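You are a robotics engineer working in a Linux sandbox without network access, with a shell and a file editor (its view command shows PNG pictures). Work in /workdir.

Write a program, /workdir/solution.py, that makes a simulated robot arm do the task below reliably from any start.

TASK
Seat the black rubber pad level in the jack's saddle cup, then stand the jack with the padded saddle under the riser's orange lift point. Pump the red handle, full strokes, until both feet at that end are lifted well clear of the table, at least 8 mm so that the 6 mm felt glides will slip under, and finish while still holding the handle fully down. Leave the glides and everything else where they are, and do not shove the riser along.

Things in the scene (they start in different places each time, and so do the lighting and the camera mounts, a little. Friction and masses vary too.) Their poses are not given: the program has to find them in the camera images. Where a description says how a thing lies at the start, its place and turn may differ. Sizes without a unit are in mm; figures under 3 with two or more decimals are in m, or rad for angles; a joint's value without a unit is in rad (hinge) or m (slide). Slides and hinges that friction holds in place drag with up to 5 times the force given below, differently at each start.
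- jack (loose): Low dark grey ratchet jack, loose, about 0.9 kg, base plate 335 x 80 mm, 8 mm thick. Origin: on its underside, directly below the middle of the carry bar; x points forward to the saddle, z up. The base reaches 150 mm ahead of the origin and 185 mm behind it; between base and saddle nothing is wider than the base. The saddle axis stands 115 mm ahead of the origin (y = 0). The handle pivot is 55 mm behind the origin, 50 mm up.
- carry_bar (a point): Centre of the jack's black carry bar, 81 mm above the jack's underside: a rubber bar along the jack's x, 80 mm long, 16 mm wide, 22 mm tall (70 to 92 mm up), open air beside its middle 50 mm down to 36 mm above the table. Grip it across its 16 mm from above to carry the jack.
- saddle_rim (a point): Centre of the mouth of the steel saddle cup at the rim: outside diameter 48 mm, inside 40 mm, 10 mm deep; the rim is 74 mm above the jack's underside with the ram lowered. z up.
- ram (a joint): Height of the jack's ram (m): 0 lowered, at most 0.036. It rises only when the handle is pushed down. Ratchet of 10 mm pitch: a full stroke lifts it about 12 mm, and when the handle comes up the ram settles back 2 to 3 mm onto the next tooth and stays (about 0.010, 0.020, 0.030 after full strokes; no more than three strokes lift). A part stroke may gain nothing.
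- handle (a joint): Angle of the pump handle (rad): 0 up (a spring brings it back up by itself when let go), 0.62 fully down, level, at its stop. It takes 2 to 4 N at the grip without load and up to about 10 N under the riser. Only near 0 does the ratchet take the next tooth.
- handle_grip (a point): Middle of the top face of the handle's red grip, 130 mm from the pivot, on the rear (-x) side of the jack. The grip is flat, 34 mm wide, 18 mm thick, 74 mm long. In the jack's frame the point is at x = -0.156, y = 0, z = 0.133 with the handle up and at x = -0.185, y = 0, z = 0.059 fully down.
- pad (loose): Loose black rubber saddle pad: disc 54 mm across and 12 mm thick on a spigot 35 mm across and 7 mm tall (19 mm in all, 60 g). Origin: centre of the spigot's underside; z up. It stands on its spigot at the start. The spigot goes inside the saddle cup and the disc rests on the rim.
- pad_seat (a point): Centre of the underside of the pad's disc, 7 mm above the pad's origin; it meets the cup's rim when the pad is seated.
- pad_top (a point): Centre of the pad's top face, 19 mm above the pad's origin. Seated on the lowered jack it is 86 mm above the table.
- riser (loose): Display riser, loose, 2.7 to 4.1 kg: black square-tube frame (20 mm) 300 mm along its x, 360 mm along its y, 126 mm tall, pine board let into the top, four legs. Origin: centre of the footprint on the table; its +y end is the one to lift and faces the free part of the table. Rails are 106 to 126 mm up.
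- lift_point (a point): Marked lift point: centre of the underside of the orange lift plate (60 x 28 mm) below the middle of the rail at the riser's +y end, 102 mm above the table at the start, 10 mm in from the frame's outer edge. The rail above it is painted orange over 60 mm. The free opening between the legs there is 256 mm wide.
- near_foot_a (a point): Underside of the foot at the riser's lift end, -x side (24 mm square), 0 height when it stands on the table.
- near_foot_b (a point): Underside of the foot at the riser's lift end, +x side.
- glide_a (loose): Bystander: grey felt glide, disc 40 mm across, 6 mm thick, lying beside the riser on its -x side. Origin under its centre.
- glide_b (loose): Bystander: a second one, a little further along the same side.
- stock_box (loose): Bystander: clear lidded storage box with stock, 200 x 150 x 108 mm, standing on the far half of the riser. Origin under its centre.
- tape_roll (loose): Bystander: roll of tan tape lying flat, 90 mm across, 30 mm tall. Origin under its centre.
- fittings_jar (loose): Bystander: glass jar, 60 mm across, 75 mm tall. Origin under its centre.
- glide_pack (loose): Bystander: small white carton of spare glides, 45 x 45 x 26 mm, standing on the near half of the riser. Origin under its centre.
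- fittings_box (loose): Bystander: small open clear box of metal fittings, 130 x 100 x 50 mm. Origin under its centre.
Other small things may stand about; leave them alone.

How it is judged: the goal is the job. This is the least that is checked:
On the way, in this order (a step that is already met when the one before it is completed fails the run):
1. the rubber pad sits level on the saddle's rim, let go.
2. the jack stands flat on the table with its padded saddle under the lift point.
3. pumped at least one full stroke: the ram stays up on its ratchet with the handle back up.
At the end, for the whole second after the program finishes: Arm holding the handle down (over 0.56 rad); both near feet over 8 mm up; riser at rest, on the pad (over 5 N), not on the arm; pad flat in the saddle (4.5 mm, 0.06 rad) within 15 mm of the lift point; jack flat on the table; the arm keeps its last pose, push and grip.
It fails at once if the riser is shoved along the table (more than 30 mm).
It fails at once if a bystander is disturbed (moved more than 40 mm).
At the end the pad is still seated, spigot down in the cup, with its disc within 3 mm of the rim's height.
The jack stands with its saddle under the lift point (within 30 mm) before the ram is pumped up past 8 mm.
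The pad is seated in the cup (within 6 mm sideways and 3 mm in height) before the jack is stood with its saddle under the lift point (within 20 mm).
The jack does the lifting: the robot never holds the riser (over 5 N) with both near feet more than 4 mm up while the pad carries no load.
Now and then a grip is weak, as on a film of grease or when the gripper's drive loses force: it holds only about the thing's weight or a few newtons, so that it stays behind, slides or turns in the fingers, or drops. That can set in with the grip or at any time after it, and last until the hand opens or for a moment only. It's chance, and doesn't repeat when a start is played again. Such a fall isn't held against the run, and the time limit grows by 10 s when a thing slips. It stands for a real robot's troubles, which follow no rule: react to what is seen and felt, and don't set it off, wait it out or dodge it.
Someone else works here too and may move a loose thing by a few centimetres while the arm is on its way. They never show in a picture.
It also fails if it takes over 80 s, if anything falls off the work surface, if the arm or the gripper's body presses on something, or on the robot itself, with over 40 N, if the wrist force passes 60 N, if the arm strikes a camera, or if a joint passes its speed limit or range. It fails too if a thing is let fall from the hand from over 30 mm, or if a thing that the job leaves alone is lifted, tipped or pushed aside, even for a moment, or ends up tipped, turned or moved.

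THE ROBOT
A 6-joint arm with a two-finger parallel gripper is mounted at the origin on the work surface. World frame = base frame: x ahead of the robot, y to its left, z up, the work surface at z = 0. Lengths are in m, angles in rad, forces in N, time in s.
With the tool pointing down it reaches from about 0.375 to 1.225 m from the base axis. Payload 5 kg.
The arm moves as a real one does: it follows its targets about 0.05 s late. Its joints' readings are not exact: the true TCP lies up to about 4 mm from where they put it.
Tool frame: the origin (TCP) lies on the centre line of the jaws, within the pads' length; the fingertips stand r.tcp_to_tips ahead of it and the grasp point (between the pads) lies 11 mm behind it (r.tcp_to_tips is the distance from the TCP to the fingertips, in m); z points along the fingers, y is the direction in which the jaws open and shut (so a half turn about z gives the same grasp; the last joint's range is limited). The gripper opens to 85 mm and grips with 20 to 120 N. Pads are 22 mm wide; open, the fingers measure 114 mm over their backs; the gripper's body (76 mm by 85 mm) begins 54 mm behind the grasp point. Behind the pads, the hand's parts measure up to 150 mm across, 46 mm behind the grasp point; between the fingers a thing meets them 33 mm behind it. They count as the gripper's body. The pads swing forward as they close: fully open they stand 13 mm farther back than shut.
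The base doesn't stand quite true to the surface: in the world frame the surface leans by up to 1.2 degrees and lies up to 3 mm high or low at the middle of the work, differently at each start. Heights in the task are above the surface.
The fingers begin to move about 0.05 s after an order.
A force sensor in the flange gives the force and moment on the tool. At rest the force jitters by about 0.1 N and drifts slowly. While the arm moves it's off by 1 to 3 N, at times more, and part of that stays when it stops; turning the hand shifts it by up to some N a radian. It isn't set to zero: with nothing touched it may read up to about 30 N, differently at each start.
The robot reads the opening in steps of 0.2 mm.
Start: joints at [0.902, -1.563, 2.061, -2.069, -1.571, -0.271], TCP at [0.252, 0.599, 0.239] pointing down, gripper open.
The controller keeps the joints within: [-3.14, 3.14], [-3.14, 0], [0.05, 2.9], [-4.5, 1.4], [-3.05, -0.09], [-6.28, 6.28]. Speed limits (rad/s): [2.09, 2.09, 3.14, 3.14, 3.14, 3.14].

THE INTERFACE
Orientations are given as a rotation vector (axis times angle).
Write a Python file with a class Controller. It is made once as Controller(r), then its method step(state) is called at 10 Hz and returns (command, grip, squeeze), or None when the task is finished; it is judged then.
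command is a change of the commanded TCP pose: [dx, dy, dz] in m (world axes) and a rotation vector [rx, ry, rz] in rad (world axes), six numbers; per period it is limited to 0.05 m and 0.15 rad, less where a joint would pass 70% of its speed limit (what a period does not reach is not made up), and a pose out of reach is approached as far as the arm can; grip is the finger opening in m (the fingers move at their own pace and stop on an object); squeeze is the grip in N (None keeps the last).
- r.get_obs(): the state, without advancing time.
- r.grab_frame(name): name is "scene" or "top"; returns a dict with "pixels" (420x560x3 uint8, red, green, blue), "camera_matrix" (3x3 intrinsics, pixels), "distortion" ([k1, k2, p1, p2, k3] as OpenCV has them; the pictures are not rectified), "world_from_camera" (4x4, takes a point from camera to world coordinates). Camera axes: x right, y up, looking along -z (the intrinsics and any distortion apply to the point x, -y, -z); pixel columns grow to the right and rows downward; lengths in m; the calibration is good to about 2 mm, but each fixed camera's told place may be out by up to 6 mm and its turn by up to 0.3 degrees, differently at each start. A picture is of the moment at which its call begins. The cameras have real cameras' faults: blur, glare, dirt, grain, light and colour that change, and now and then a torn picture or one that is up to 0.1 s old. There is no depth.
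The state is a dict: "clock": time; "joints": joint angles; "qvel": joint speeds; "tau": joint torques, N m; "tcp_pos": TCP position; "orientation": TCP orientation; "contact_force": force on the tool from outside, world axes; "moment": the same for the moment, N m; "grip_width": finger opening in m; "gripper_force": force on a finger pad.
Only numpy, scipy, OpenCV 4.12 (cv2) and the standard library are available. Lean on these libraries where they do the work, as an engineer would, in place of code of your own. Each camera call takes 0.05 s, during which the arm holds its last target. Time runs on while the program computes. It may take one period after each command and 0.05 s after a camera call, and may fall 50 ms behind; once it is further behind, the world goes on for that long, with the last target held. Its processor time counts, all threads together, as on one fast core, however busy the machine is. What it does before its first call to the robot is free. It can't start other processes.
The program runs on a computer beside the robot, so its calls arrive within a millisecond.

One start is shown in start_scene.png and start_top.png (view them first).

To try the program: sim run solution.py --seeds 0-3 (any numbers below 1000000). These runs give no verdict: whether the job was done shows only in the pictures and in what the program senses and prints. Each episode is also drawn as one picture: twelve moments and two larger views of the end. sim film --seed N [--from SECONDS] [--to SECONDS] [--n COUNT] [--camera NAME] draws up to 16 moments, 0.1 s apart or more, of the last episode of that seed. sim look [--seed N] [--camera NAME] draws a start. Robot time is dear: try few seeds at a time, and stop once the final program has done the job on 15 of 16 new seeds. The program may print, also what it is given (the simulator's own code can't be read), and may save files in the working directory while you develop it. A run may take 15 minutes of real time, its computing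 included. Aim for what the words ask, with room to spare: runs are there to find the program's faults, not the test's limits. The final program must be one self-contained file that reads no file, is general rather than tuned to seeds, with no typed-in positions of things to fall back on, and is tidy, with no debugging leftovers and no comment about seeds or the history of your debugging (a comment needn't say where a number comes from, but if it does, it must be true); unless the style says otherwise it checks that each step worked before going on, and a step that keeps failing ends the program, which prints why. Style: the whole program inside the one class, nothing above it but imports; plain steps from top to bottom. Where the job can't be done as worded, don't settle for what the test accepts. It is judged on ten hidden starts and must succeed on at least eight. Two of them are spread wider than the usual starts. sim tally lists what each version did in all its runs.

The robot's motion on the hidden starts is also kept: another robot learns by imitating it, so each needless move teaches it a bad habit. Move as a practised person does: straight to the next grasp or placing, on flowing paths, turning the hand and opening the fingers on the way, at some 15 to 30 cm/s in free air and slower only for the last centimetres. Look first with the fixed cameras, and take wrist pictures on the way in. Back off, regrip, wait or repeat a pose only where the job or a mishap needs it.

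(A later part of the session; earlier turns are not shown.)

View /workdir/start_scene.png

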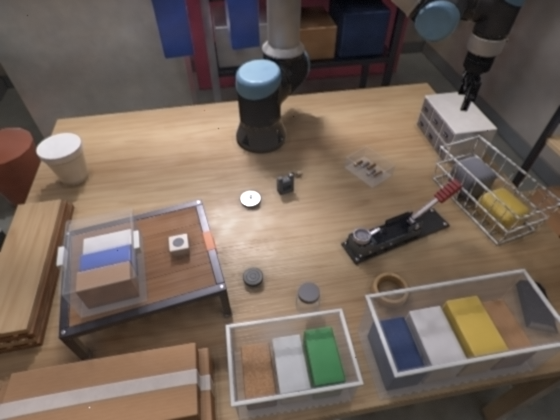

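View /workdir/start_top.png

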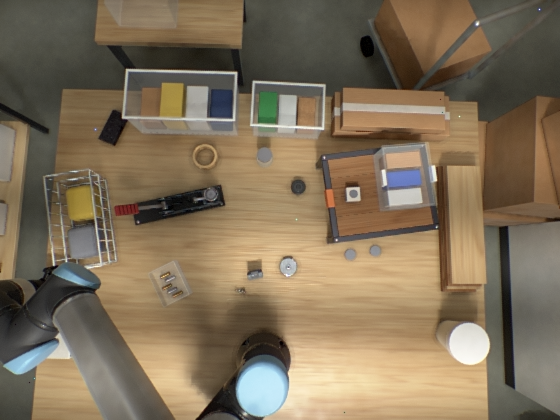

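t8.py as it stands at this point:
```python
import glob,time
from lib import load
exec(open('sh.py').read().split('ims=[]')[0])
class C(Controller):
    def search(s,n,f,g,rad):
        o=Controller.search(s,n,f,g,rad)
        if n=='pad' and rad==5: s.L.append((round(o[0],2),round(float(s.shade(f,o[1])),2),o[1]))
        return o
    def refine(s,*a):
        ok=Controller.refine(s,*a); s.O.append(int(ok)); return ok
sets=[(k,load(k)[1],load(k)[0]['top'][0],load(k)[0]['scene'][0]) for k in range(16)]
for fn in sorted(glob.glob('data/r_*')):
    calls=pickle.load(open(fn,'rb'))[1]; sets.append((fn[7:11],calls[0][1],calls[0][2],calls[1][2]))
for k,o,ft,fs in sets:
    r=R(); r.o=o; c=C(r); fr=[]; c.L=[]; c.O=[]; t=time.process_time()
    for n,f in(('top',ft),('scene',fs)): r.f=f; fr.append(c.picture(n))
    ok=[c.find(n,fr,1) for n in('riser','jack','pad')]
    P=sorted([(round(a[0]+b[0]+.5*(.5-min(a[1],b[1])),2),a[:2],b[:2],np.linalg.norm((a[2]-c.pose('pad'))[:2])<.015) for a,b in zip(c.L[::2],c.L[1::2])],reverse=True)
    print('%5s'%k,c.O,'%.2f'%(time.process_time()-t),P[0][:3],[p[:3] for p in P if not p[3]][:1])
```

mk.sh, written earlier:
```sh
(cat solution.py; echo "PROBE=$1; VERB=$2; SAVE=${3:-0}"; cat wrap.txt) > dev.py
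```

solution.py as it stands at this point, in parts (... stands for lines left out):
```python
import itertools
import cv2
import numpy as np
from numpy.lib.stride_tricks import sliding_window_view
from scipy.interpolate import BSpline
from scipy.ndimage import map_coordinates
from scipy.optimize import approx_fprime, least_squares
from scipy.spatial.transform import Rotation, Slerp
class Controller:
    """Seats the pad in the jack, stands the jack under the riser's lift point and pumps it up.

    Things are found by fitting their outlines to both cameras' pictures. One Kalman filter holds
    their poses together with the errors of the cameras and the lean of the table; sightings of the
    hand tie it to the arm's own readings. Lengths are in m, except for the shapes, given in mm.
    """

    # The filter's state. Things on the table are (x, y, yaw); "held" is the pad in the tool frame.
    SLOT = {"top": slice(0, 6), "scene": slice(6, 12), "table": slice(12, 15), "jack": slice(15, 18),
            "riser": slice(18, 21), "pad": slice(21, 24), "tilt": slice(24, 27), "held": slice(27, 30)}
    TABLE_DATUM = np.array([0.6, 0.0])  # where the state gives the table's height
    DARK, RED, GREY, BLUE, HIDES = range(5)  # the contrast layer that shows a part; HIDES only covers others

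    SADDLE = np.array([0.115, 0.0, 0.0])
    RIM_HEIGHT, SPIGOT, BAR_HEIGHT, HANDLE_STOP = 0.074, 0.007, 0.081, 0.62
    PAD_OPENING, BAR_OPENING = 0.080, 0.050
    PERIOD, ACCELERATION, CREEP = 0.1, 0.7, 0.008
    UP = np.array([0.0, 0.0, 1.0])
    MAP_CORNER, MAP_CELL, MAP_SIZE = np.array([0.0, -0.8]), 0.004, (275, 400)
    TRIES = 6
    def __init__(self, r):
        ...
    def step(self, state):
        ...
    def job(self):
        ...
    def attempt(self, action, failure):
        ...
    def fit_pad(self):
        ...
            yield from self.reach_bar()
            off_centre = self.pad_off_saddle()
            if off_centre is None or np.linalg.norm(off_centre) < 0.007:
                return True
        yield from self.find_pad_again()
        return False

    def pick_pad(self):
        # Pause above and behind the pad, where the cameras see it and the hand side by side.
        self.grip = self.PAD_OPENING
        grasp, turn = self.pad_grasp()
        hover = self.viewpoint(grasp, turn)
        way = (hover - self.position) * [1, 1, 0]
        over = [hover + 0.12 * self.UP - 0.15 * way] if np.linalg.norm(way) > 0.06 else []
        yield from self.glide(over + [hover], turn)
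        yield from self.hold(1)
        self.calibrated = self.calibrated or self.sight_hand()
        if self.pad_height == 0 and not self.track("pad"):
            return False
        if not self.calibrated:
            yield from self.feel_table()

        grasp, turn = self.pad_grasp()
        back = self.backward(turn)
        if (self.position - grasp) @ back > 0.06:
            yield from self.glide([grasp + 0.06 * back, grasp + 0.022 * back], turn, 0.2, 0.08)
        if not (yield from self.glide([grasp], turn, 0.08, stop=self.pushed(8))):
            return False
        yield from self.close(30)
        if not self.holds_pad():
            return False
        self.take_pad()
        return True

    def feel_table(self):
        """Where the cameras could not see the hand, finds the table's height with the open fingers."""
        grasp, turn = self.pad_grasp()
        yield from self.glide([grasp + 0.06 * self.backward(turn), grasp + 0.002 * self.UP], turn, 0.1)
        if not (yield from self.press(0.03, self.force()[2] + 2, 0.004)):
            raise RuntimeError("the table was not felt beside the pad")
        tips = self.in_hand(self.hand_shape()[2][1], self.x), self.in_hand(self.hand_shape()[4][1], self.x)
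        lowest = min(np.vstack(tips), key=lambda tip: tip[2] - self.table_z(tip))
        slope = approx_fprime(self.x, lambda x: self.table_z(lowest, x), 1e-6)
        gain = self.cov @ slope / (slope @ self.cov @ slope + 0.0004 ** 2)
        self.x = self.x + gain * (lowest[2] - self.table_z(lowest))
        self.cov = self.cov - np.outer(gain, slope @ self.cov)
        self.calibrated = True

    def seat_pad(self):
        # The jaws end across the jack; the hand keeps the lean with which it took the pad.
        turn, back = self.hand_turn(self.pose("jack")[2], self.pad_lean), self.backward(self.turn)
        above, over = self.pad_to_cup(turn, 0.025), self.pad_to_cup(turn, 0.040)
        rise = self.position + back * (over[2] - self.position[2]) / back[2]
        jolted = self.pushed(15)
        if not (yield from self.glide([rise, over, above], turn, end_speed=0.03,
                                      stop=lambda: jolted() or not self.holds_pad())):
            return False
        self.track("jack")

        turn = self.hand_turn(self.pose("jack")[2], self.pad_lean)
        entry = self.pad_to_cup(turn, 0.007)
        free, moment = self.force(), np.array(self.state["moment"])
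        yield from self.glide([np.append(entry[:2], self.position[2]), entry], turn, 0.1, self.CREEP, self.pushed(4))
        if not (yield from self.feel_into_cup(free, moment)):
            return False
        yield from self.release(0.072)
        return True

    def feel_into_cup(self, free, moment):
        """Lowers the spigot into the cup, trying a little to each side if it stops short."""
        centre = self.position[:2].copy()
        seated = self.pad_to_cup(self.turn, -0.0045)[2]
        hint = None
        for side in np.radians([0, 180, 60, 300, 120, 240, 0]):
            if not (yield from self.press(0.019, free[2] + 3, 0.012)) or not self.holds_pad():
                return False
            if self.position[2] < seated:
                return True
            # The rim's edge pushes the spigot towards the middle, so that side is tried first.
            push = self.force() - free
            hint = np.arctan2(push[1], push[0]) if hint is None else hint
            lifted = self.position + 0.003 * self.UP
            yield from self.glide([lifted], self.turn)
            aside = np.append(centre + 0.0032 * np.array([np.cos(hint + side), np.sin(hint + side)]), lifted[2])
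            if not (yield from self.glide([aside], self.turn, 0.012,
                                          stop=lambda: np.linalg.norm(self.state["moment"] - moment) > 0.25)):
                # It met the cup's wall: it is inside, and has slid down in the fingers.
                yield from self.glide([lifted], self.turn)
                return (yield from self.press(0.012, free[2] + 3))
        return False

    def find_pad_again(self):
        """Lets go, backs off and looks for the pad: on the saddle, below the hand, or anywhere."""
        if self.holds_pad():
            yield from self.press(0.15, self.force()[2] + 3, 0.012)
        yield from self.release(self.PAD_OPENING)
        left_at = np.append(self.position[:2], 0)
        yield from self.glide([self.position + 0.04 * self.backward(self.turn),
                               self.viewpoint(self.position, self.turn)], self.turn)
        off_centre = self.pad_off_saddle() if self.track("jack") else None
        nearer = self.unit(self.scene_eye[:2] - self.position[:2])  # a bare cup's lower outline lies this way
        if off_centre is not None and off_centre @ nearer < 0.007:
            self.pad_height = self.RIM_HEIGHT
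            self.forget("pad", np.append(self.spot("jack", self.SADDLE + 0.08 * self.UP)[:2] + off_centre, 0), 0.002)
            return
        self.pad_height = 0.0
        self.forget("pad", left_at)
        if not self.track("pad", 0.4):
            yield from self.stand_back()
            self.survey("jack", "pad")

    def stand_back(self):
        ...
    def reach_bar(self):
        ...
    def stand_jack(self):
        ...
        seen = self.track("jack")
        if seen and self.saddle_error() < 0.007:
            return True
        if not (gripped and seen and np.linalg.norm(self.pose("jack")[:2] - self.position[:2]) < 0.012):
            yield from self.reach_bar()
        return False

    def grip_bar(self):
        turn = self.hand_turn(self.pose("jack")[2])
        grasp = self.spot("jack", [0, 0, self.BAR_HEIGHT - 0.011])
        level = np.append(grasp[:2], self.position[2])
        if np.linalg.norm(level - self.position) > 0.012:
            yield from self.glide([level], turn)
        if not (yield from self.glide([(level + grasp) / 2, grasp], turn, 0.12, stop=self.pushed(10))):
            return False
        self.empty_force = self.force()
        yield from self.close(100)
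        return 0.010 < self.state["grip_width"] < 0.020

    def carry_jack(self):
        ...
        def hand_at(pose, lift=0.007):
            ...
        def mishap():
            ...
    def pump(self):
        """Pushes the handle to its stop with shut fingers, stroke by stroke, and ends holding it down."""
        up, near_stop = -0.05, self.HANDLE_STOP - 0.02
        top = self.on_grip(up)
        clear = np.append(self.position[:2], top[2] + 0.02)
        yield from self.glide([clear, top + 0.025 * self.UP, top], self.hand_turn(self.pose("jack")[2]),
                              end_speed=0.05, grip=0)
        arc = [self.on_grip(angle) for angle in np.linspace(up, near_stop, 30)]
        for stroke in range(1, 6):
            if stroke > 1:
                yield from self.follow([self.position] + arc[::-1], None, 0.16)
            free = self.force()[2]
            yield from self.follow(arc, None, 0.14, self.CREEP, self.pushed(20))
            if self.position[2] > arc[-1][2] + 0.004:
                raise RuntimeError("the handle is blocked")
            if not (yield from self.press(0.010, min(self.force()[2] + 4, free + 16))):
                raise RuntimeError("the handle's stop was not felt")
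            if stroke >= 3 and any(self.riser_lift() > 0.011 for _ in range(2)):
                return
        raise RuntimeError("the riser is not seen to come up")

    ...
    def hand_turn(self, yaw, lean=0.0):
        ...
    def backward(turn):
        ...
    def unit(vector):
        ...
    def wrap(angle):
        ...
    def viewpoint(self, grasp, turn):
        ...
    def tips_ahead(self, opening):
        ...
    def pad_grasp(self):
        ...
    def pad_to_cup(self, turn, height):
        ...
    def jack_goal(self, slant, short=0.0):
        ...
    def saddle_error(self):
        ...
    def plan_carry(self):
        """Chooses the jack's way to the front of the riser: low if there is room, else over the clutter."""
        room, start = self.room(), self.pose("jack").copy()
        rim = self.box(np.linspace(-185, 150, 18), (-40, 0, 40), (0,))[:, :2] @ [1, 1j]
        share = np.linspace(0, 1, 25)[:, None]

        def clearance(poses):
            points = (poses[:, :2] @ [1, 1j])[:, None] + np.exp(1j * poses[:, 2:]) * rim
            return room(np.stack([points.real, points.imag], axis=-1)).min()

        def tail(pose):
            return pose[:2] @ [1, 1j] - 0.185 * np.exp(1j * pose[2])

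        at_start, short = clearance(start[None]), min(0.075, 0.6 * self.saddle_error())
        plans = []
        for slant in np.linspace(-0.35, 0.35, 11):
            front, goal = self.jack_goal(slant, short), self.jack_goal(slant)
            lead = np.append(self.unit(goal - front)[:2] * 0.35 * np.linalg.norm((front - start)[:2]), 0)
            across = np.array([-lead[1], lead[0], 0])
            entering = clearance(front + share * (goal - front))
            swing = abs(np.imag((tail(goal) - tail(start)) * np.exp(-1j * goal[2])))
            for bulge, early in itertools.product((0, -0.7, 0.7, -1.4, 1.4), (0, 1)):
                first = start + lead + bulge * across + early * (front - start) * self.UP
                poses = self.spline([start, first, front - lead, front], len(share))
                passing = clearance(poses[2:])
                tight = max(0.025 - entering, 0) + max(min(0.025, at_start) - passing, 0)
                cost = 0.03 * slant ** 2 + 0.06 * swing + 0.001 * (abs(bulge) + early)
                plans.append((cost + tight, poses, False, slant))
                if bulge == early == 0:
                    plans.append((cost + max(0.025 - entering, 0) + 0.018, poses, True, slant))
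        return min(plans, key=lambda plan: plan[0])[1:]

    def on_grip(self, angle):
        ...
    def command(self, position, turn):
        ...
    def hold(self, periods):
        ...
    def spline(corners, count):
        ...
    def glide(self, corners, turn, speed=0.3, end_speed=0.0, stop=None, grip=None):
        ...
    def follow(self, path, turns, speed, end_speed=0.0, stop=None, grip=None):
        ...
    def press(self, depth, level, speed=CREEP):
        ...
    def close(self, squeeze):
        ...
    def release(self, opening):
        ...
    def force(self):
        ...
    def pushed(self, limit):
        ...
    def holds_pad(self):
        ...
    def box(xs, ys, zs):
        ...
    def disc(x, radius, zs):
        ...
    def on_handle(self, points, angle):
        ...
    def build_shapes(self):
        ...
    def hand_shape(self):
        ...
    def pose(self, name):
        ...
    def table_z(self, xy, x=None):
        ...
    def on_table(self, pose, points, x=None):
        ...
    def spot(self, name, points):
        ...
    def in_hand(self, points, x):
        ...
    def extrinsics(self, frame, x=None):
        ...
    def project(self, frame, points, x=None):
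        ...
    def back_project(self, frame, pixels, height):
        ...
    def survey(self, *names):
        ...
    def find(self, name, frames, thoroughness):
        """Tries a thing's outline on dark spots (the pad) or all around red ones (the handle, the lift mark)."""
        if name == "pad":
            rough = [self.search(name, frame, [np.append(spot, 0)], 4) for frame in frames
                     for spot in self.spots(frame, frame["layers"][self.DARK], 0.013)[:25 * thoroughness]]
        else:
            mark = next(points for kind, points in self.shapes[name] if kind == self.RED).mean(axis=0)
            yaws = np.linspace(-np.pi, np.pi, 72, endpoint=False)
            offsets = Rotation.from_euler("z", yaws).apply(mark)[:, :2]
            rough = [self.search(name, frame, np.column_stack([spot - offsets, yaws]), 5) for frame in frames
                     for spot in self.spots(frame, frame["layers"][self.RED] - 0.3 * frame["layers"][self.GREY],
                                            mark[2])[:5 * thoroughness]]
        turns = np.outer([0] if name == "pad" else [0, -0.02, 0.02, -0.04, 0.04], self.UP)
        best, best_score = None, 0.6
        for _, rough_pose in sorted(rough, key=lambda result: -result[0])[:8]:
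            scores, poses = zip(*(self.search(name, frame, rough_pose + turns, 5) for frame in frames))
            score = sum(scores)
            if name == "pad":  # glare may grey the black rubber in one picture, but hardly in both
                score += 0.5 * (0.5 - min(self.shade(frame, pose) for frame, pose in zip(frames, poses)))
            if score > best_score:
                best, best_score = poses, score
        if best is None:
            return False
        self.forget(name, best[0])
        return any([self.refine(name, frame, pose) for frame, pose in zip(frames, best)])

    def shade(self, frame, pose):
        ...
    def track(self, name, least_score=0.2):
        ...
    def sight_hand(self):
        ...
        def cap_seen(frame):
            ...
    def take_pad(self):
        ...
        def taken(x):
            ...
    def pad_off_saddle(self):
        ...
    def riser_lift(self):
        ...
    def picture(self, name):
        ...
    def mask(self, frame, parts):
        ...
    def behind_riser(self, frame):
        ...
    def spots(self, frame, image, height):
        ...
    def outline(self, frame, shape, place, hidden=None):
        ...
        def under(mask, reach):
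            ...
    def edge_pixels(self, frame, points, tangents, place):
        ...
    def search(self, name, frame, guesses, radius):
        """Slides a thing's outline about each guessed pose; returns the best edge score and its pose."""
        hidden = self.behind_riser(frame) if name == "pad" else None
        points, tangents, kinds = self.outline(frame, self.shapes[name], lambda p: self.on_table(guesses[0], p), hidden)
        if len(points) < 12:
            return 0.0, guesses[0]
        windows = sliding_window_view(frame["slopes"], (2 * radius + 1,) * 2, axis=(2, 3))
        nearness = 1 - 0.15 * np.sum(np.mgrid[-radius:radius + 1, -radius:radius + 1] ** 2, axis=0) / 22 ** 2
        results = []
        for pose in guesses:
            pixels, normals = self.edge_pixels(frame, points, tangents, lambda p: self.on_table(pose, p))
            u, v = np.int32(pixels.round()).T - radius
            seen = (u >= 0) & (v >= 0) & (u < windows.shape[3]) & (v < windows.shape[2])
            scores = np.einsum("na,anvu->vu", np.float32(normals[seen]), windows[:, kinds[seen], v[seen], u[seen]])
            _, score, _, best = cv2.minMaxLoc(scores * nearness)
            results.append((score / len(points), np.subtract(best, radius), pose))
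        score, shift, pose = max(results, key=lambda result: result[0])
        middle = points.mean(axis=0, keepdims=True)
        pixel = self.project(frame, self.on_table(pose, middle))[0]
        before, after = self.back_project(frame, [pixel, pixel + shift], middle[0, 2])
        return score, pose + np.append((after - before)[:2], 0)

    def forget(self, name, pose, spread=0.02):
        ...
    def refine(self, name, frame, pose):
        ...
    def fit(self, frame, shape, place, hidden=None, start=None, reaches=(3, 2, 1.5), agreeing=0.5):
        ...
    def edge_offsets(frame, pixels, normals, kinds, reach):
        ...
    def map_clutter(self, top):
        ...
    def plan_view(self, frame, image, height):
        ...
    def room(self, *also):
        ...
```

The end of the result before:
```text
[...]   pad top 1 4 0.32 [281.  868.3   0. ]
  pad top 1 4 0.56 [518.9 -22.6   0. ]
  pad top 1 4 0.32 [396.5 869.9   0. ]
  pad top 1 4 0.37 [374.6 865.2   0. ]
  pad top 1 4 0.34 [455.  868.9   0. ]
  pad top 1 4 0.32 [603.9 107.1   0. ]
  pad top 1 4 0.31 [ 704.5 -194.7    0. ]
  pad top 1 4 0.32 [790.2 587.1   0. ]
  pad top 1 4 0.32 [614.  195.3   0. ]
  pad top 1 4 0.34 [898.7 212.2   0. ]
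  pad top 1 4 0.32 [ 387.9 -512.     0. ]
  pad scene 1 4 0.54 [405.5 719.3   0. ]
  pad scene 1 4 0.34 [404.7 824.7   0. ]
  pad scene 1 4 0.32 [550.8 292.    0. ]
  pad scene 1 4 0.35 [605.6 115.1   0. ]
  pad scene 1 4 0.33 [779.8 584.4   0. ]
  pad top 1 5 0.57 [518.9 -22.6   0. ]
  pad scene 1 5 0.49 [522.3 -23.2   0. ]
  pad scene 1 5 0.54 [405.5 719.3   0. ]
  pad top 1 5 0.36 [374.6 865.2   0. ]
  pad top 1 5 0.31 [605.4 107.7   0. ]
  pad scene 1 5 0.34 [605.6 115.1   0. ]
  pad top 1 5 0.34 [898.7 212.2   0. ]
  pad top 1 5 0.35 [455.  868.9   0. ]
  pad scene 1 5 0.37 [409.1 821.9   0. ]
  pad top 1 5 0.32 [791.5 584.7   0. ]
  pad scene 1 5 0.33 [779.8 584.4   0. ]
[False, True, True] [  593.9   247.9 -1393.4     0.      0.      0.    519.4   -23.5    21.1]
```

```bash
cd /workdir; python3 - <<'E'
s=open('solution.py').read()
s=s.replace("score / len(points)","score / max(len(points), 38)")
s=s.replace("rough = [self.search(name, frame, np.column_stack([spot - offsets, yaws]), 5) for frame in frames","rough = [self.search(name, frames[0], np.column_stack([spot - offsets, yaws]), 5) for frame in frames")
s=s.replace("key=lambda result: -result[0])[:8]","key=lambda result: -result[0])[:6 * thoroughness]")
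open('solution.py','w').write(s)
E
OMP_NUM_THREADS=1 python3 t8.py
python3 - <<'E'
s=open('/workdir/inj.txt').read().replace("s.done=s.n>2","s.done=s.n>0")
open('/workdir/inj.txt','w').write(s)
E
inj(){ sh mk.sh 0 0 1; (cat dev.py; echo "FAULT=$1"; cat inj.txt) > inj.py; echo "== $1"; sim run inj.py --seeds $2; }
inj "['drop_pad']" 9; inj "['blind']" 11
```

```text
    0 [1, 1, 1, 1, 1, 1] 0.50 (1.08, (0.57, 0.53), (0.51, 0.5)) [(0.65, (0.23, 0.43), (0.36, 0.38))]
    1 [1, 1, 1, 1, 1, 1] 0.49 (1.16, (0.61, 0.44), (0.52, 0.6)) [(0.61, (0.23, 1.0), (0.39, 0.51))]
    2 [1, 1, 1, 1, 1, 1] 0.46 (1.16, (0.56, 0.38), (0.54, 0.39)) [(0.76, (0.39, 0.24), (0.24, 0.85))]
    3 [1, 1, 1, 1, 1, 1] 0.48 (1.01, (0.57, 0.41), (0.4, 0.65)) [(0.69, (0.38, 0.36), (0.24, 0.46))]
    4 [1, 1, 1, 1, 1, 1] 0.46 (1.25, (0.61, 0.34), (0.56, 0.42)) [(0.84, (0.36, 0.24), (0.35, 0.47))]
    5 [1, 1, 1, 1, 1, 1] 0.49 (1.19, (0.62, 0.41), (0.53, 0.43)) [(0.7, (0.18, 0.78), (0.4, 0.27))]
    6 [1, 1, 1, 1, 1, 1] 0.48 (1.12, (0.62, 0.35), (0.43, 0.7)) [(0.91, (0.38, 0.11), (0.33, 0.64))]
    7 [1, 1, 1, 1, 1, 1] 0.48 (1.19, (0.58, 0.43), (0.58, 0.44)) [(0.64, (0.37, 0.49), (0.26, 0.5))]
    8 [1, 1, 1, 1, 1, 1] 0.49 (1.16, (0.58, 0.38), (0.52, 0.45)) [(0.67, (0.41, 0.3), (0.16, 0.58))]
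    9 [1, 1, 1, 1, 1, 1] 0.48 (1.04, (0.57, 0.55), (0.49, 0.53)) [(0.67, (0.1, 1.02), (0.54, 0.45))]
   10 [1, 1, 1, 1, 1, 1] 0.50 (0.89, (0.54, 0.61), (0.4, 0.83)) [(0.64, (0.37, 0.56), (0.24, 0.45))]
   11 [1, 1, 1, 1, 1, 1] 0.50 (1.11, (0.61, 0.44), (0.47, 0.66)) [(0.6, (0.37, 0.61), (0.29, 0.99))]
   12 [1, 1, 1, 1, 1, 1] 0.51 (0.99, (0.54, 0.61), (0.5, 0.62)) [(0.75, (0.41, 0.29), (0.24, 0.6))]
   13 [1, 1, 1, 1, 1, 1] 0.50 (1.23, (0.63, 0.41), (0.55, 0.4)) [(0.8, (0.4, 0.52), (0.36, 0.43))]
   14 [1, 1, 1, 1, 1, 1] 0.50 (0.91, (0.45, 0.53), (0.47, 0.51)) [(0.75, (0.41, 0.57), (0.37, 0.87))]
   15 [1, 1, 1, 1, 1, 1] 0.51 (1.12, (0.56, 0.51), (0.56, 0.53)) [(0.73, (0.44, 0.39), (0.23, 0.45))]
 23c6 [1, 1, 1, 1, 1, 1] 0.52 (0.95, (0.5, 0.45), (0.43, 0.49)) [(0.75, (0.38, 0.58), (0.41, 0.89))]
 3e93 [1, 1, 1, 1, 1, 1] 0.52 (0.84, (0.43, 0.48), (0.4, 0.68)) [(0.63, (0.38, 0.6), (0.3, 0.99))]
 3f36 [1, 1, 1, 1, 1, 1] 0.47 (1.12, (0.62, 0.35), (0.43, 0.73)) [(0.67, (0.15, 0.65), (0.4, 0.27))]
 3ff2 [1, 1, 1, 1, 1, 1] 0.51 (1.11, (0.62, 0.35), (0.42, 0.7)) [(0.91, (0.38, 0.11), (0.33, 0.65))]
 64bc [1, 1, 1, 1, 1, 1] 0.50 (1.19, (0.62, 0.42), (0.53, 0.43)) [(0.56, (0.17, 0.97), (0.42, 0.55))]
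 68aa [1, 1, 1, 1, 1, 1] 0.52 (0.89, (0.54, 0.61), (0.4, 0.85)) [(0.64, (0.37, 0.56), (0.24, 0.44))]
 7e9c [1, 1, 1, 1, 1, 1] 0.50 (1.16, (0.56, 0.38), (0.54, 0.38)) [(0.77, (0.39, 0.24), (0.25, 0.86))]
 968c [1, 1, 1, 1, 1, 1] 0.51 (1.08, (0.56, 0.53), (0.52, 0.51)) [(0.73, (0.33, 0.38), (0.34, 0.4))]
 beaf [1, 1, 1, 1, 1, 1] 0.52 (1.11, (0.61, 0.45), (0.48, 0.65)) [(0.6, (0.37, 0.61), (0.29, 1.0))]
 db3f [1, 1, 1, 1, 1, 1] 0.52 (1.04, (0.57, 0.55), (0.49, 0.53)) [(0.67, (0.1, 1.02), (0.54, 0.45))]
 e550 [1, 1, 1, 1, 1, 1] 0.51 (1.19, (0.59, 0.44), (0.57, 0.45)) [(0.64, (0.37, 0.49), (0.26, 0.51))]
 e71b [1, 1, 1, 1, 1, 1] 0.51 (1.02, (0.57, 0.41), (0.41, 0.67)) [(0.69, (0.38, 0.37), (0.24, 0.49))]
 f477 [1, 1, 1, 1, 1, 1] 0.52 (0.93, (0.46, 0.53), (0.49, 0.59)) [(0.75, (0.41, 0.57), (0.37, 0.86))]
== ['drop_pad']
seed 9: ran (33.85 s, 0.45 s of it while the program computed)
  peaks (forces smoothed over 0.04 s; joint_speed as a share of its limit): {'wrist_N': 20.37, 'joint_speed': 0.35}; upsets: ['pad was moved 22 mm at 2.8 s']
  printed:
    3.5 track pad True [-19.2 -11.1 -38.3] frame 4 1
    5.7 seat_pad FAILED
    5.7 find_pad_again
    6.6 off saddle None frame 7
    6.7 track pad True [ 5.8  4.2 -4.7] frame 8 1
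    6.7 fit_pad FAILED
    12.6 pad depth -12.2 False lean 0.00
    12.6 seat_pad FAILED
    12.6 find_pad_again
    14.4 off saddle [ 0.9 -0.3] frame 13
    14.4 fit_pad FAILED
    18.3 pad depth -1.4 True lean 0.00
    19.3 pad depth -0.8 True lean 0.00
    20.6 off saddle [ 0.9 -0.4] frame 16
    32.5 lift 0.014 saddle err 2.7
    key db3f presses [9.6 5.6 4.8 5.6 5.6] last force [-3.9  4.6 16.9]
seed 9 drawn, picture: /workdir/pics/film_41_9.png
1 run
== ['blind']
seed 11: ran (27.44 s, 0.54 s of it while the program computed)
  peaks (forces smoothed over 0.04 s; joint_speed as a share of its limit): {'wrist_N': 25.05, 'joint_speed': 0.33}
  printed:
    11.3 pad depth -2.6 True lean 0.00
    12.6 pad depth -9.2 True lean 0.00
    13.9 off saddle [ 0.7 -1.5] frame 6
    26.1 lift 0.012 saddle err 4.5
    key 68aa presses [10.8  4.8  4.8  5.6  5.6] last force [-2.6  3.8 17.8]
seed 11 drawn, picture: /workdir/pics/film_42_11.png
1 run
```

```bash
cd /workdir; python3 - <<'E'
s=open('solution.py').read()
def rep(a,b):
    global s
    assert a in s,a
    s=s.replace(a,b)
def between(a,b,t):
    global s
    i=s.index(a); j=s.index(b,i); s=s[:i]+t+s[j:]
rep("score += 0.5 * (0.5 - min(self.shade(frame, pose) for frame, pose in zip(frames, poses)))","score -= 0.5 * max(min(map(self.shade, frames, poses)) - 0.45, 0)")
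rep("None, 0.6\n","None, 0.55\n")
rep("self.riser_lift() > 0.011","self.riser_lift() >= 0.010")
rep("""        if self.holds_pad():
            yield from self.press(0.15, self.force()[2] + 3, 0.012)
""","")
rep("        jolted = self.pushed(15)\n","        taken_at, jolted = (self.position, self.turn), self.pushed(15)\n")
rep("""not self.holds_pad())):
            return False
        self.track("jack")

""","""not self.holds_pad())):
            if self.holds_pad():
                yield from self.glide([rise, taken_at[0] + 0.002 * self.UP], taken_at[1], 0.1)
            return False
        self.track("jack")

""")
rep("""        tips = self.in_hand(self.hand_shape()[2][1], self.x), self.in_hand(self.hand_shape()[4][1], self.x)
        lowest = min(np.vstack(tips), key=lambda tip: tip[2] - self.table_z(tip))""","""        tips = self.in_hand(np.vstack([points for kind, points in self.hand_shape() if kind == self.DARK]), self.x)
        lowest = min(tips, key=lambda tip: tip[2] - self.table_z(tip))""")
rep("""                plans.append((cost + tight, poses, False, slant))
                if bulge == early == 0:
                    plans.append((cost + max(0.025 - entering, 0) + 0.018, poses, True, slant))""","""                plans.append((cost + max(min(margin, at_start) - clearance(poses[2:]), 0), poses, False, slant))
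                if bulge == early == 0:
                    plans.append((cost + 0.018, poses, True, slant))""")
rep("""                passing = clearance(poses[2:])
                tight = max(0.025 - entering, 0) + max(min(0.025, at_start) - passing, 0)
                cost = 0.03 * slant ** 2 + 0.06 * swing + 0.001 * (abs(bulge) + early)
""","""                cost = 0.03 * slant ** 2 + 0.06 * swing + 0.001 * (abs(bulge) + early) + max(margin - entering, 0)
""")
rep("        plans = []\n","""        # A plan costs its slant, the tail's sideways swing, any detour, and what it lacks of the margin.
        margin, plans = 0.025, []
""")
rep('''"""Chooses the jack's way to the front of the riser: low if there is room, else over the clutter."""''','''"""Returns the jack's poses up to the front of the riser, whether to go over the clutter, and the slant."""''')
rep('''"held" is the pad in the tool frame.''','''"tilt" is the hand's error of
    # orientation and "held" the pad's origin in the tool frame.''')
rep("        # The jaws end across the jack; the hand keeps the lean with which it took the pad.\n",'''        """Lifts the pad to the cup and lets it go once seated; the hand keeps the lean it took the pad with."""\n''')
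rep("    def pick_pad(self):\n",'''    def pick_pad(self):
        """Grips the pad across its disc; returns whether it is in the hand."""
''')
rep("    def grip_bar(self):\n",'''    def grip_bar(self):
        """Grips the carry bar; returns whether it is between the fingers."""
''')
rep('''        """Lowers the spigot into the cup, trying a little to each side if it stops short."""''','''        """Lowers the spigot into the cup, trying a little to each side if it stops short.

        free and moment are the wrist's readings with nothing touched."""''')
rep("# It met the cup's wall: it is inside, and has slid down in the fingers.","# It met the cup's wall: it is inside already, and only sits lower in the fingers than thought.")
open('solution.py','w').write(s)
E
sed -n 1,345p solution.py; awk 'length>120' solution.py; wc -l solution.py
```

```bash
cd /workdir; sh mk.sh 0 0 1; sim run dev.py --seeds 100-105
```

```text
import itertools

import cv2
import numpy as np
from numpy.lib.stride_tricks import sliding_window_view
from scipy.interpolate import BSpline
from scipy.ndimage import map_coordinates
from scipy.optimize import approx_fprime, least_squares
from scipy.spatial.transform import Rotation, Slerp


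class Controller:
    """Seats the pad in the jack, stands the jack under the riser's lift point and pumps it up.

    Things are found by fitting their outlines to both cameras' pictures. One Kalman filter holds
    their poses together with the errors of the cameras and the lean of the table; sightings of the
    hand tie it to the arm's own readings. Lengths are in m, except for the shapes, given in mm.
    """

    # The filter's state. Things on the table are (x, y, yaw); "tilt" is the hand's error of
    # orientation and "held" the pad's origin in the tool frame.
    SLOT = {"top": slice(0, 6), "scene": slice(6, 12), "table": slice(12, 15), "jack": slice(15, 18),
            "riser": slice(18, 21), "pad": slice(21, 24), "tilt": slice(24, 27), "held": slice(27, 30)}
    TABLE_DATUM = np.array([0.6, 0.0])  # where the state gives the table's height
    DARK, RED, GREY, BLUE, HIDES = range(5)  # the contrast layer that shows a part; HIDES only covers others

    SADDLE = np.array([0.115, 0.0, 0.0])
    RIM_HEIGHT, SPIGOT, BAR_HEIGHT, HANDLE_STOP = 0.074, 0.007, 0.081, 0.62
    PAD_OPENING, BAR_OPENING = 0.080, 0.050
    PERIOD, ACCELERATION, CREEP = 0.1, 0.7, 0.008
    UP = np.array([0.0, 0.0, 1.0])
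    MAP_CORNER, MAP_CELL, MAP_SIZE = np.array([0.0, -0.8]), 0.004, (275, 400)
    TRIES = 6

    def __init__(self, r):
        cv2.setNumThreads(1)
        self.r = r
        self.state = r.get_obs()
        self.position = np.array(self.state["tcp_pos"])
        self.turn = Rotation.from_rotvec(self.state["orientation"])
        self.speed, self.grip, self.squeeze = 0.0, self.PAD_OPENING, 40
        camera = [0.0045] * 3 + [0.0025] * 3
        spread = camera * 2 + [0.003, 0.011, 0.011] + [0.02, 0.02, 0.1] * 3 + [0.003] * 3 + [0.01] * 3
        self.x, self.cov = np.zeros(len(spread)), np.diag(np.square(spread))
        self.shapes = self.build_shapes()
        self.pad_height = self.pad_lean = 0.0  # what the pad stands on, and the hand's lean in taking it
        self.empty_force = self.scene_eye = self.clutter = None
        self.calibrated = False
        self.steps = self.job()

    def step(self, state):
        self.state = state
        try:
            return next(self.steps, None)
        except RuntimeError as reason:
            print(f"Stopped: {reason}")
            return None

    # ------------------------------------------------------------------ the job

    def job(self):
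        self.survey("riser", "jack", "pad")
        yield from self.attempt(self.fit_pad, "the pad could not be seated in the saddle")
        yield from self.attempt(self.stand_jack, "the jack could not be stood under the lift point")
        yield from self.pump()

    def attempt(self, action, failure):
        for _ in range(self.TRIES):
            if (yield from action()):
                return
        raise RuntimeError(failure)

    def fit_pad(self):
        """Takes the pad to the cup and goes on to the carry bar; returns whether the pad is seated."""
        if (yield from self.pick_pad()) and (yield from self.seat_pad()):
            yield from self.reach_bar()
            off_centre = self.pad_off_saddle()
            if off_centre is None or np.linalg.norm(off_centre) < 0.007:
                return True
        yield from self.find_pad_again()
        return False

    def pick_pad(self):
        """Grips the pad across its disc; returns whether it is in the hand."""
        # Pause above and behind the pad, where the cameras see it and the hand side by side.
        self.grip = self.PAD_OPENING
        grasp, turn = self.pad_grasp()
        hover = self.viewpoint(grasp, turn)
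        way = (hover - self.position) * [1, 1, 0]
        over = [hover + 0.12 * self.UP - 0.15 * way] if np.linalg.norm(way) > 0.06 else []
        yield from self.glide(over + [hover], turn)
        yield from self.hold(1)
        self.calibrated = self.calibrated or self.sight_hand()
        if self.pad_height == 0 and not self.track("pad"):
            return False
        if not self.calibrated:
            yield from self.feel_table()

        grasp, turn = self.pad_grasp()
        back = self.backward(turn)
        if (self.position - grasp) @ back > 0.06:
            yield from self.glide([grasp + 0.06 * back, grasp + 0.022 * back], turn, 0.2, 0.08)
        if not (yield from self.glide([grasp], turn, 0.08, stop=self.pushed(8))):
            return False
        yield from self.close(30)
        if not self.holds_pad():
            return False
        self.take_pad()
        return True

    def feel_table(self):
        """Where the cameras could not see the hand, finds the table's height with the open fingers."""
        grasp, turn = self.pad_grasp()
        yield from self.glide([grasp + 0.06 * self.backward(turn), grasp + 0.002 * self.UP], turn, 0.1)
        if not (yield from self.press(0.03, self.force()[2] + 2, 0.004)):
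            raise RuntimeError("the table was not felt beside the pad")
        tips = self.in_hand(np.vstack([points for kind, points in self.hand_shape() if kind == self.DARK]), self.x)
        lowest = min(tips, key=lambda tip: tip[2] - self.table_z(tip))
        slope = approx_fprime(self.x, lambda x: self.table_z(lowest, x), 1e-6)
        gain = self.cov @ slope / (slope @ self.cov @ slope + 0.0004 ** 2)
        self.x = self.x + gain * (lowest[2] - self.table_z(lowest))
        self.cov = self.cov - np.outer(gain, slope @ self.cov)
        self.calibrated = True

    def seat_pad(self):
        """Lifts the pad to the cup and lets it go once seated; the hand keeps the lean it took the pad with."""
        turn, back = self.hand_turn(self.pose("jack")[2], self.pad_lean), self.backward(self.turn)
        above, over = self.pad_to_cup(turn, 0.025), self.pad_to_cup(turn, 0.040)
        rise = self.position + back * (over[2] - self.position[2]) / back[2]
        taken_at, jolted = (self.position, self.turn), self.pushed(15)
        if not (yield from self.glide([rise, over, above], turn, end_speed=0.03,
                                      stop=lambda: jolted() or not self.holds_pad())):
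            if self.holds_pad():
                yield from self.glide([rise, taken_at[0] + 0.002 * self.UP], taken_at[1], 0.1)
            return False
        self.track("jack")

        turn = self.hand_turn(self.pose("jack")[2], self.pad_lean)
        entry = self.pad_to_cup(turn, 0.007)
        free, moment = self.force(), np.array(self.state["moment"])
        yield from self.glide([np.append(entry[:2], self.position[2]), entry], turn, 0.1, self.CREEP, self.pushed(4))
        if not (yield from self.feel_into_cup(free, moment)):
            return False
        yield from self.release(0.072)
        return True

    def feel_into_cup(self, free, moment):
        """Lowers the spigot into the cup, trying a little to each side if it stops short.

        free and moment are the wrist's readings with nothing touched."""
        centre = self.position[:2].copy()
        seated = self.pad_to_cup(self.turn, -0.0045)[2]
        hint = None
        for side in np.radians([0, 180, 60, 300, 120, 240, 0]):
            if not (yield from self.press(0.019, free[2] + 3, 0.012)) or not self.holds_pad():
                return False
            if self.position[2] < seated:
                return True
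            # The rim's edge pushes the spigot towards the middle, so that side is tried first.
            push = self.force() - free
            hint = np.arctan2(push[1], push[0]) if hint is None else hint
            lifted = self.position + 0.003 * self.UP
            yield from self.glide([lifted], self.turn)
            aside = np.append(centre + 0.0032 * np.array([np.cos(hint + side), np.sin(hint + side)]), lifted[2])
            if not (yield from self.glide([aside], self.turn, 0.012,
                                          stop=lambda: np.linalg.norm(self.state["moment"] - moment) > 0.25)):
                # It met the cup's wall: it is inside already, and only sits lower in the fingers than thought.
                yield from self.glide([lifted], self.turn)
                return (yield from self.press(0.012, free[2] + 3))
        return False

    def find_pad_again(self):
        """Lets go, backs off and looks for the pad: on the saddle, below the hand, or anywhere."""
        yield from self.release(self.PAD_OPENING)
        left_at = np.append(self.position[:2], 0)
        yield from self.glide([self.position + 0.04 * self.backward(self.turn),
                               self.viewpoint(self.position, self.turn)], self.turn)
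        off_centre = self.pad_off_saddle() if self.track("jack") else None
        nearer = self.unit(self.scene_eye[:2] - self.position[:2])  # a bare cup's lower outline lies this way
        if off_centre is not None and off_centre @ nearer < 0.007:
            self.pad_height = self.RIM_HEIGHT
            self.forget("pad", np.append(self.spot("jack", self.SADDLE + 0.08 * self.UP)[:2] + off_centre, 0), 0.002)
            return
        self.pad_height = 0.0
        self.forget("pad", left_at)
        if not self.track("pad", 0.4):
            yield from self.stand_back()
            self.survey("jack", "pad")

    def stand_back(self):
        """Swings the arm aside, out of the top camera's view of the work."""
        high = np.append(self.position[:2], 0.26)
        swing = Rotation.from_euler("z", 0.9 - np.arctan2(high[1], high[0]))
        yield from self.glide([high, swing.apply(high)], self.turn)

    def reach_bar(self):
        """Moves the open hand to just above the carry bar and looks at the jack from there."""
        for _ in range(self.TRIES):
            above = self.spot("jack", [0, 0, 0.120])
            clear = np.append(self.position[:2], max(self.position[2], above[2] + 0.012))
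            over = np.append(above[:2], clear[2])
            yield from self.glide([clear, over, above], self.hand_turn(self.pose("jack")[2]),
                                  end_speed=0.03, grip=self.BAR_OPENING)
            if self.track("jack"):
                return
            yield from self.stand_back()
            self.survey("jack")
        raise RuntimeError("the jack is not to be seen from above its carry bar")

    def stand_jack(self):
        """Carries the jack under the lift point; returns whether it stands there, let go."""
        gripped = yield from self.grip_bar()
        if gripped:
            yield from self.carry_jack()
        yield from self.release(self.BAR_OPENING)
        self.track("riser")
        seen = self.track("jack")
        if seen and self.saddle_error() < 0.007:
            return True
        if not (gripped and seen and np.linalg.norm(self.pose("jack")[:2] - self.position[:2]) < 0.012):
            yield from self.reach_bar()
        return False

    def grip_bar(self):
        """Grips the carry bar; returns whether it is between the fingers."""
        turn = self.hand_turn(self.pose("jack")[2])
        grasp = self.spot("jack", [0, 0, self.BAR_HEIGHT - 0.011])
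        level = np.append(grasp[:2], self.position[2])
        if np.linalg.norm(level - self.position) > 0.012:
            yield from self.glide([level], turn)
        if not (yield from self.glide([(level + grasp) / 2, grasp], turn, 0.12, stop=self.pushed(10))):
            return False
        self.empty_force = self.force()
        yield from self.close(100)
        return 0.010 < self.state["grip_width"] < 0.020

    def carry_jack(self):
        """Carries the jack in under the rail, or until it slips or meets something, and sets it down."""
        self.track("riser")
        poses, over_clutter, slant = self.plan_carry()
        grasp_height = self.position[2] - self.table_z(self.position)

        def hand_at(pose, lift=0.007):
            return self.on_table(pose, [0, 0, grasp_height + lift])

        def mishap():
            load = self.force() - self.empty_force
            return load[2] > -4 or np.linalg.norm(load[:2]) > 10

        yield from self.glide([hand_at(poses[0])], self.turn, end_speed=0.03)
        if over_clutter:
            carried = yield from self.glide([hand_at(pose, lift) for pose, lift in (
                (poses[0], 0.09), (poses[0], 0.1), (poses[-1], 0.1), (poses[-1], 0.09), (poses[-1], 0.007))],
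                self.hand_turn(poses[-1, 2]), 0.22, stop=mishap)
        else:
            turns = Rotation.concatenate([self.hand_turn(pose[2]) for pose in poses])
            carried = yield from self.follow([hand_at(pose) for pose in poses], turns, 0.22, 0.10, mishap)
        if carried:
            self.track("riser")
            goal = self.jack_goal(slant)
            yield from self.glide([(self.position + hand_at(goal)) / 2, hand_at(goal)],
                                  self.hand_turn(goal[2]), 0.12, stop=mishap)

        if not (yield from self.press(0.12, self.empty_force[2] - 3)):
            raise RuntimeError("the table was not felt under the jack")
        heading = self.turn.apply([-1, 0, 0])
        self.forget("jack", np.append(self.position[:2], np.arctan2(heading[1], heading[0])), 0.0015)

    def pump(self):
        """Pushes the handle to its stop with shut fingers, stroke by stroke, and ends holding it down."""
        up, near_stop = -0.05, self.HANDLE_STOP - 0.02
        top = self.on_grip(up)
        clear = np.append(self.position[:2], top[2] + 0.02)
        yield from self.glide([clear, top + 0.025 * self.UP, top], self.hand_turn(self.pose("jack")[2]),
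                              end_speed=0.05, grip=0)
        arc = [self.on_grip(angle) for angle in np.linspace(up, near_stop, 30)]
        for stroke in range(1, 6):
            if stroke > 1:
                yield from self.follow([self.position] + arc[::-1], None, 0.16)
            free = self.force()[2]
            yield from self.follow(arc, None, 0.14, self.CREEP, self.pushed(20))
            if self.position[2] > arc[-1][2] + 0.004:
                raise RuntimeError("the handle is blocked")
            if not (yield from self.press(0.010, min(self.force()[2] + 4, free + 16))):
                raise RuntimeError("the handle's stop was not felt")
            if stroke >= 3 and any(self.riser_lift() >= 0.010 for _ in range(2)):
                return
        raise RuntimeError("the riser is not seen to come up")

    # ------------------------------------------------------------------ where the hand goes

    def hand_turn(self, yaw, lean=0.0):
        """The hand pointing down with its jaws across a heading, leaning back from that heading."""
        _, sx, sy = self.x[self.SLOT["table"]]
        return Rotation.from_rotvec([sy, -sx, 0]) * Rotation.from_euler("xyz", [np.pi, lean, yaw + np.pi])

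    @staticmethod
    def backward(turn):
        return turn.apply([0, 0, -1])

    @staticmethod
    def unit(vector):
        return vector / np.linalg.norm(vector)

    @staticmethod
    def wrap(angle):
        return (angle + np.pi) % (2 * np.pi) - np.pi

    def viewpoint(self, grasp, turn):
        """A TCP position above a grasp, and a little beyond it as the scene camera sees it."""
        return grasp + 0.085 * self.backward(turn) + 0.035 * self.unit((grasp - self.scene_eye) * [1, 1, 0])

    def tips_ahead(self, opening):
        """How far the fingertips stand ahead of the TCP; they swing back as the jaws open."""
        return self.r.tcp_to_tips - np.interp(opening, [0, 0.025, 0.040, 0.054, 0.070, 0.085],
                                              [0, 0, 0.0015, 0.0038, 0.0077, 0.013])

    def pad_grasp(self):
        """The TCP pose that takes the pad with room for the fingers, leaning away from a close rail."""
        pad, riser, jack = self.pose("pad"), self.pose("riser"), self.pose("jack")
        inward = riser[2] - np.pi / 2
        gap = (riser[:2] - pad[:2]) @ [np.cos(inward), np.sin(inward)] - 0.010
        self.pad_lean = np.interp(gap, [-0.02, 0, 0.07], [0.75, 0.6, 0])
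        yaws = inward + np.linspace(-1, 1, 49) * np.interp(gap, [0.07, 0.11], [0.25, 1.2])
        room = self.room() if self.pad_height else self.room("jack")
        fingers = self.box((-14, 14), (-60, -45, 45, 60), (0,))
        clearance = np.array([room(self.on_table([*pad[:2], yaw], fingers)).min() for yaw in yaws])
        yaw = yaws[np.argmax(np.minimum(clearance, 0.015) - 0.005 * np.abs(self.wrap(yaws - jack[2])))]
        turn = self.hand_turn(yaw, self.pad_lean)
        tips = self.spot("pad", [0, 0, self.pad_height + 0.004 + 0.008 * np.sin(self.pad_lean)])
        shift = turn.apply([0.006 * np.tan(self.pad_lean), 0, 0])
        return tips + self.tips_ahead(0.054) * self.backward(turn) - shift, turn

    def pad_to_cup(self, turn, height):
        """The TCP position that holds the spigot's underside at a height above the cup's mouth."""
        return self.spot("jack", self.SADDLE + (self.RIM_HEIGHT + height) * self.UP) - turn.apply(self.pose("held"))

    def jack_goal(self, slant, short=0.0):
        """The jack's pose under the lift point, at a slant to square on, or some way short of it."""
        riser = self.pose("riser")
        yaw = self.pose("jack")[2] + self.wrap(riser[2] - np.pi / 2 + slant - self.pose("jack")[2])
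        return np.append(riser[:2] - (self.SADDLE[0] + short) * np.array([np.cos(yaw), np.sin(yaw)]), yaw)

    def saddle_error(self):
        return np.linalg.norm((self.spot("jack", self.SADDLE) - self.spot("riser", [0, 0, 0]))[:2])
        inside, around = (np.median(cv2.getRectSubPix(frame["pixels"], (size, size), pixel)[..., 1]) for size in (9, 41))
        shift = least_squares(lambda d: (normals @ d - offsets - 0.3)[contrast > 0.06], [0, 0], loss="soft_l1", f_scale=0.3).x
            scores.append(sum(normals[:, axis] @ map_coordinates(frame["slopes"][axis], [kinds, *pixels.T[::-1]], order=1)
860 solution.py
```

```text
seed 100: ran (22.81 s, 0.51 s of it while the program computed)
  peaks (forces smoothed over 0.04 s; joint_speed as a share of its limit): {'wrist_N': 15.66, 'joint_speed': 0.3}
  printed:
    8.3 pad depth -7.4 True lean 0.00
    9.6 off saddle [-3.   1.5] frame 8
    21.5 lift 0.016 saddle err 1.8
    key adc2 presses [6.4 4.8 4.8 4.8] last force [-1.1  4.  13.5]
seed 101: ran (22.6 s, 0.5 s of it while the program computed)
  peaks (forces smoothed over 0.04 s; joint_speed as a share of its limit): {'wrist_N': 15.7, 'joint_speed': 0.31}
  printed:
    8.2 pad depth -7.4 True lean 0.00
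    9.5 off saddle [ 1.  -0.6] frame 8
    21.2 lift 0.014 saddle err 2.5
    key 6a27 presses [7.2 4.8 4.8 4.8] last force [-4.4  2.3 13.4]
seed 102: ran (22.52 s, 0.52 s of it while the program computed)
  peaks (forces smoothed over 0.04 s; joint_speed as a share of its limit): {'wrist_N': 16.4, 'joint_speed': 0.33}; upsets: ['pad was moved 26 mm at 2.4 s']
  printed:
    3.4 track pad True [-23.9   7.9  13.7] frame 4 1
    7.9 pad depth -7.4 True lean 0.00
    9.2 off saddle [ 1.  -1.1] frame 8
    21.2 lift 0.016 saddle err 1.4
    key e85c presses [5.6 4.8 4.8 4.8] last force [-2.7  4.9 13.6]
seed 103: ran (21.87 s, 0.47 s of it while the program computed)
  peaks (forces smoothed over 0.04 s; joint_speed as a share of its limit): {'wrist_N': 14.81, 'joint_speed': 0.32}; upsets: ['pad was moved 18 mm at 2.4 s']
  printed:
    3.5 track pad True [ -1.5 -18.1   9.7] frame 4 1
    7.9 pad depth -7.4 True lean 0.00
    9.3 off saddle [-2.4 -1.1] frame 8
    20.5 lift 0.015 saddle err 2.6
    key 2abf presses [6.4 3.2 3.2 3.2] last force [-2.1  3.6 12.1]
seed 104: ran (21.95 s, 0.45 s of it while the program computed)
  peaks (forces smoothed over 0.04 s; joint_speed as a share of its limit): {'wrist_N': 15.36, 'joint_speed': 0.29}
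  printed:
    7.9 pad depth -7.4 True lean 0.00
    9.2 off saddle [-0. -0.] frame 8
    20.6 lift 0.015 saddle err 2.6
    key 79bb presses [7.2 3.2 3.2 3.2] last force [-2.5  3.3 13.4]
seed 105: ran (24.02 s, 0.47 s of it while the program computed)
  peaks (forces smoothed over 0.04 s; joint_speed as a share of its limit): {'wrist_N': 15.9, 'joint_speed': 0.41}; upsets: ['pad was moved 29 mm at 2.8 s']
  printed:
    3.7 track pad True [ 22.4  18.6 -48.3] frame 4 1
    8.3 pad depth -7.4 True lean 0.00
    9.7 off saddle [ 0.3 -0.2] frame 8
    11.3 stand_jack FAILED
    22.7 lift 0.016 saddle err 2.4
    key 269b presses [0.  6.4 4.  4.  4. ] last force [-4.1  4.5 13.5]
seed 100 drawn, picture: /workdir/pics/film_48_100.png
seed 101 drawn, picture: /workdir/pics/film_48_101.png
seed 102 drawn, picture: /workdir/pics/film_48_102.png
seed 103 drawn, picture: /workdir/pics/film_48_103.png
seed 104 drawn, picture: /workdir/pics/film_48_104.png
seed 105 drawn, picture: /workdir/pics/film_48_105.png
6 run
```

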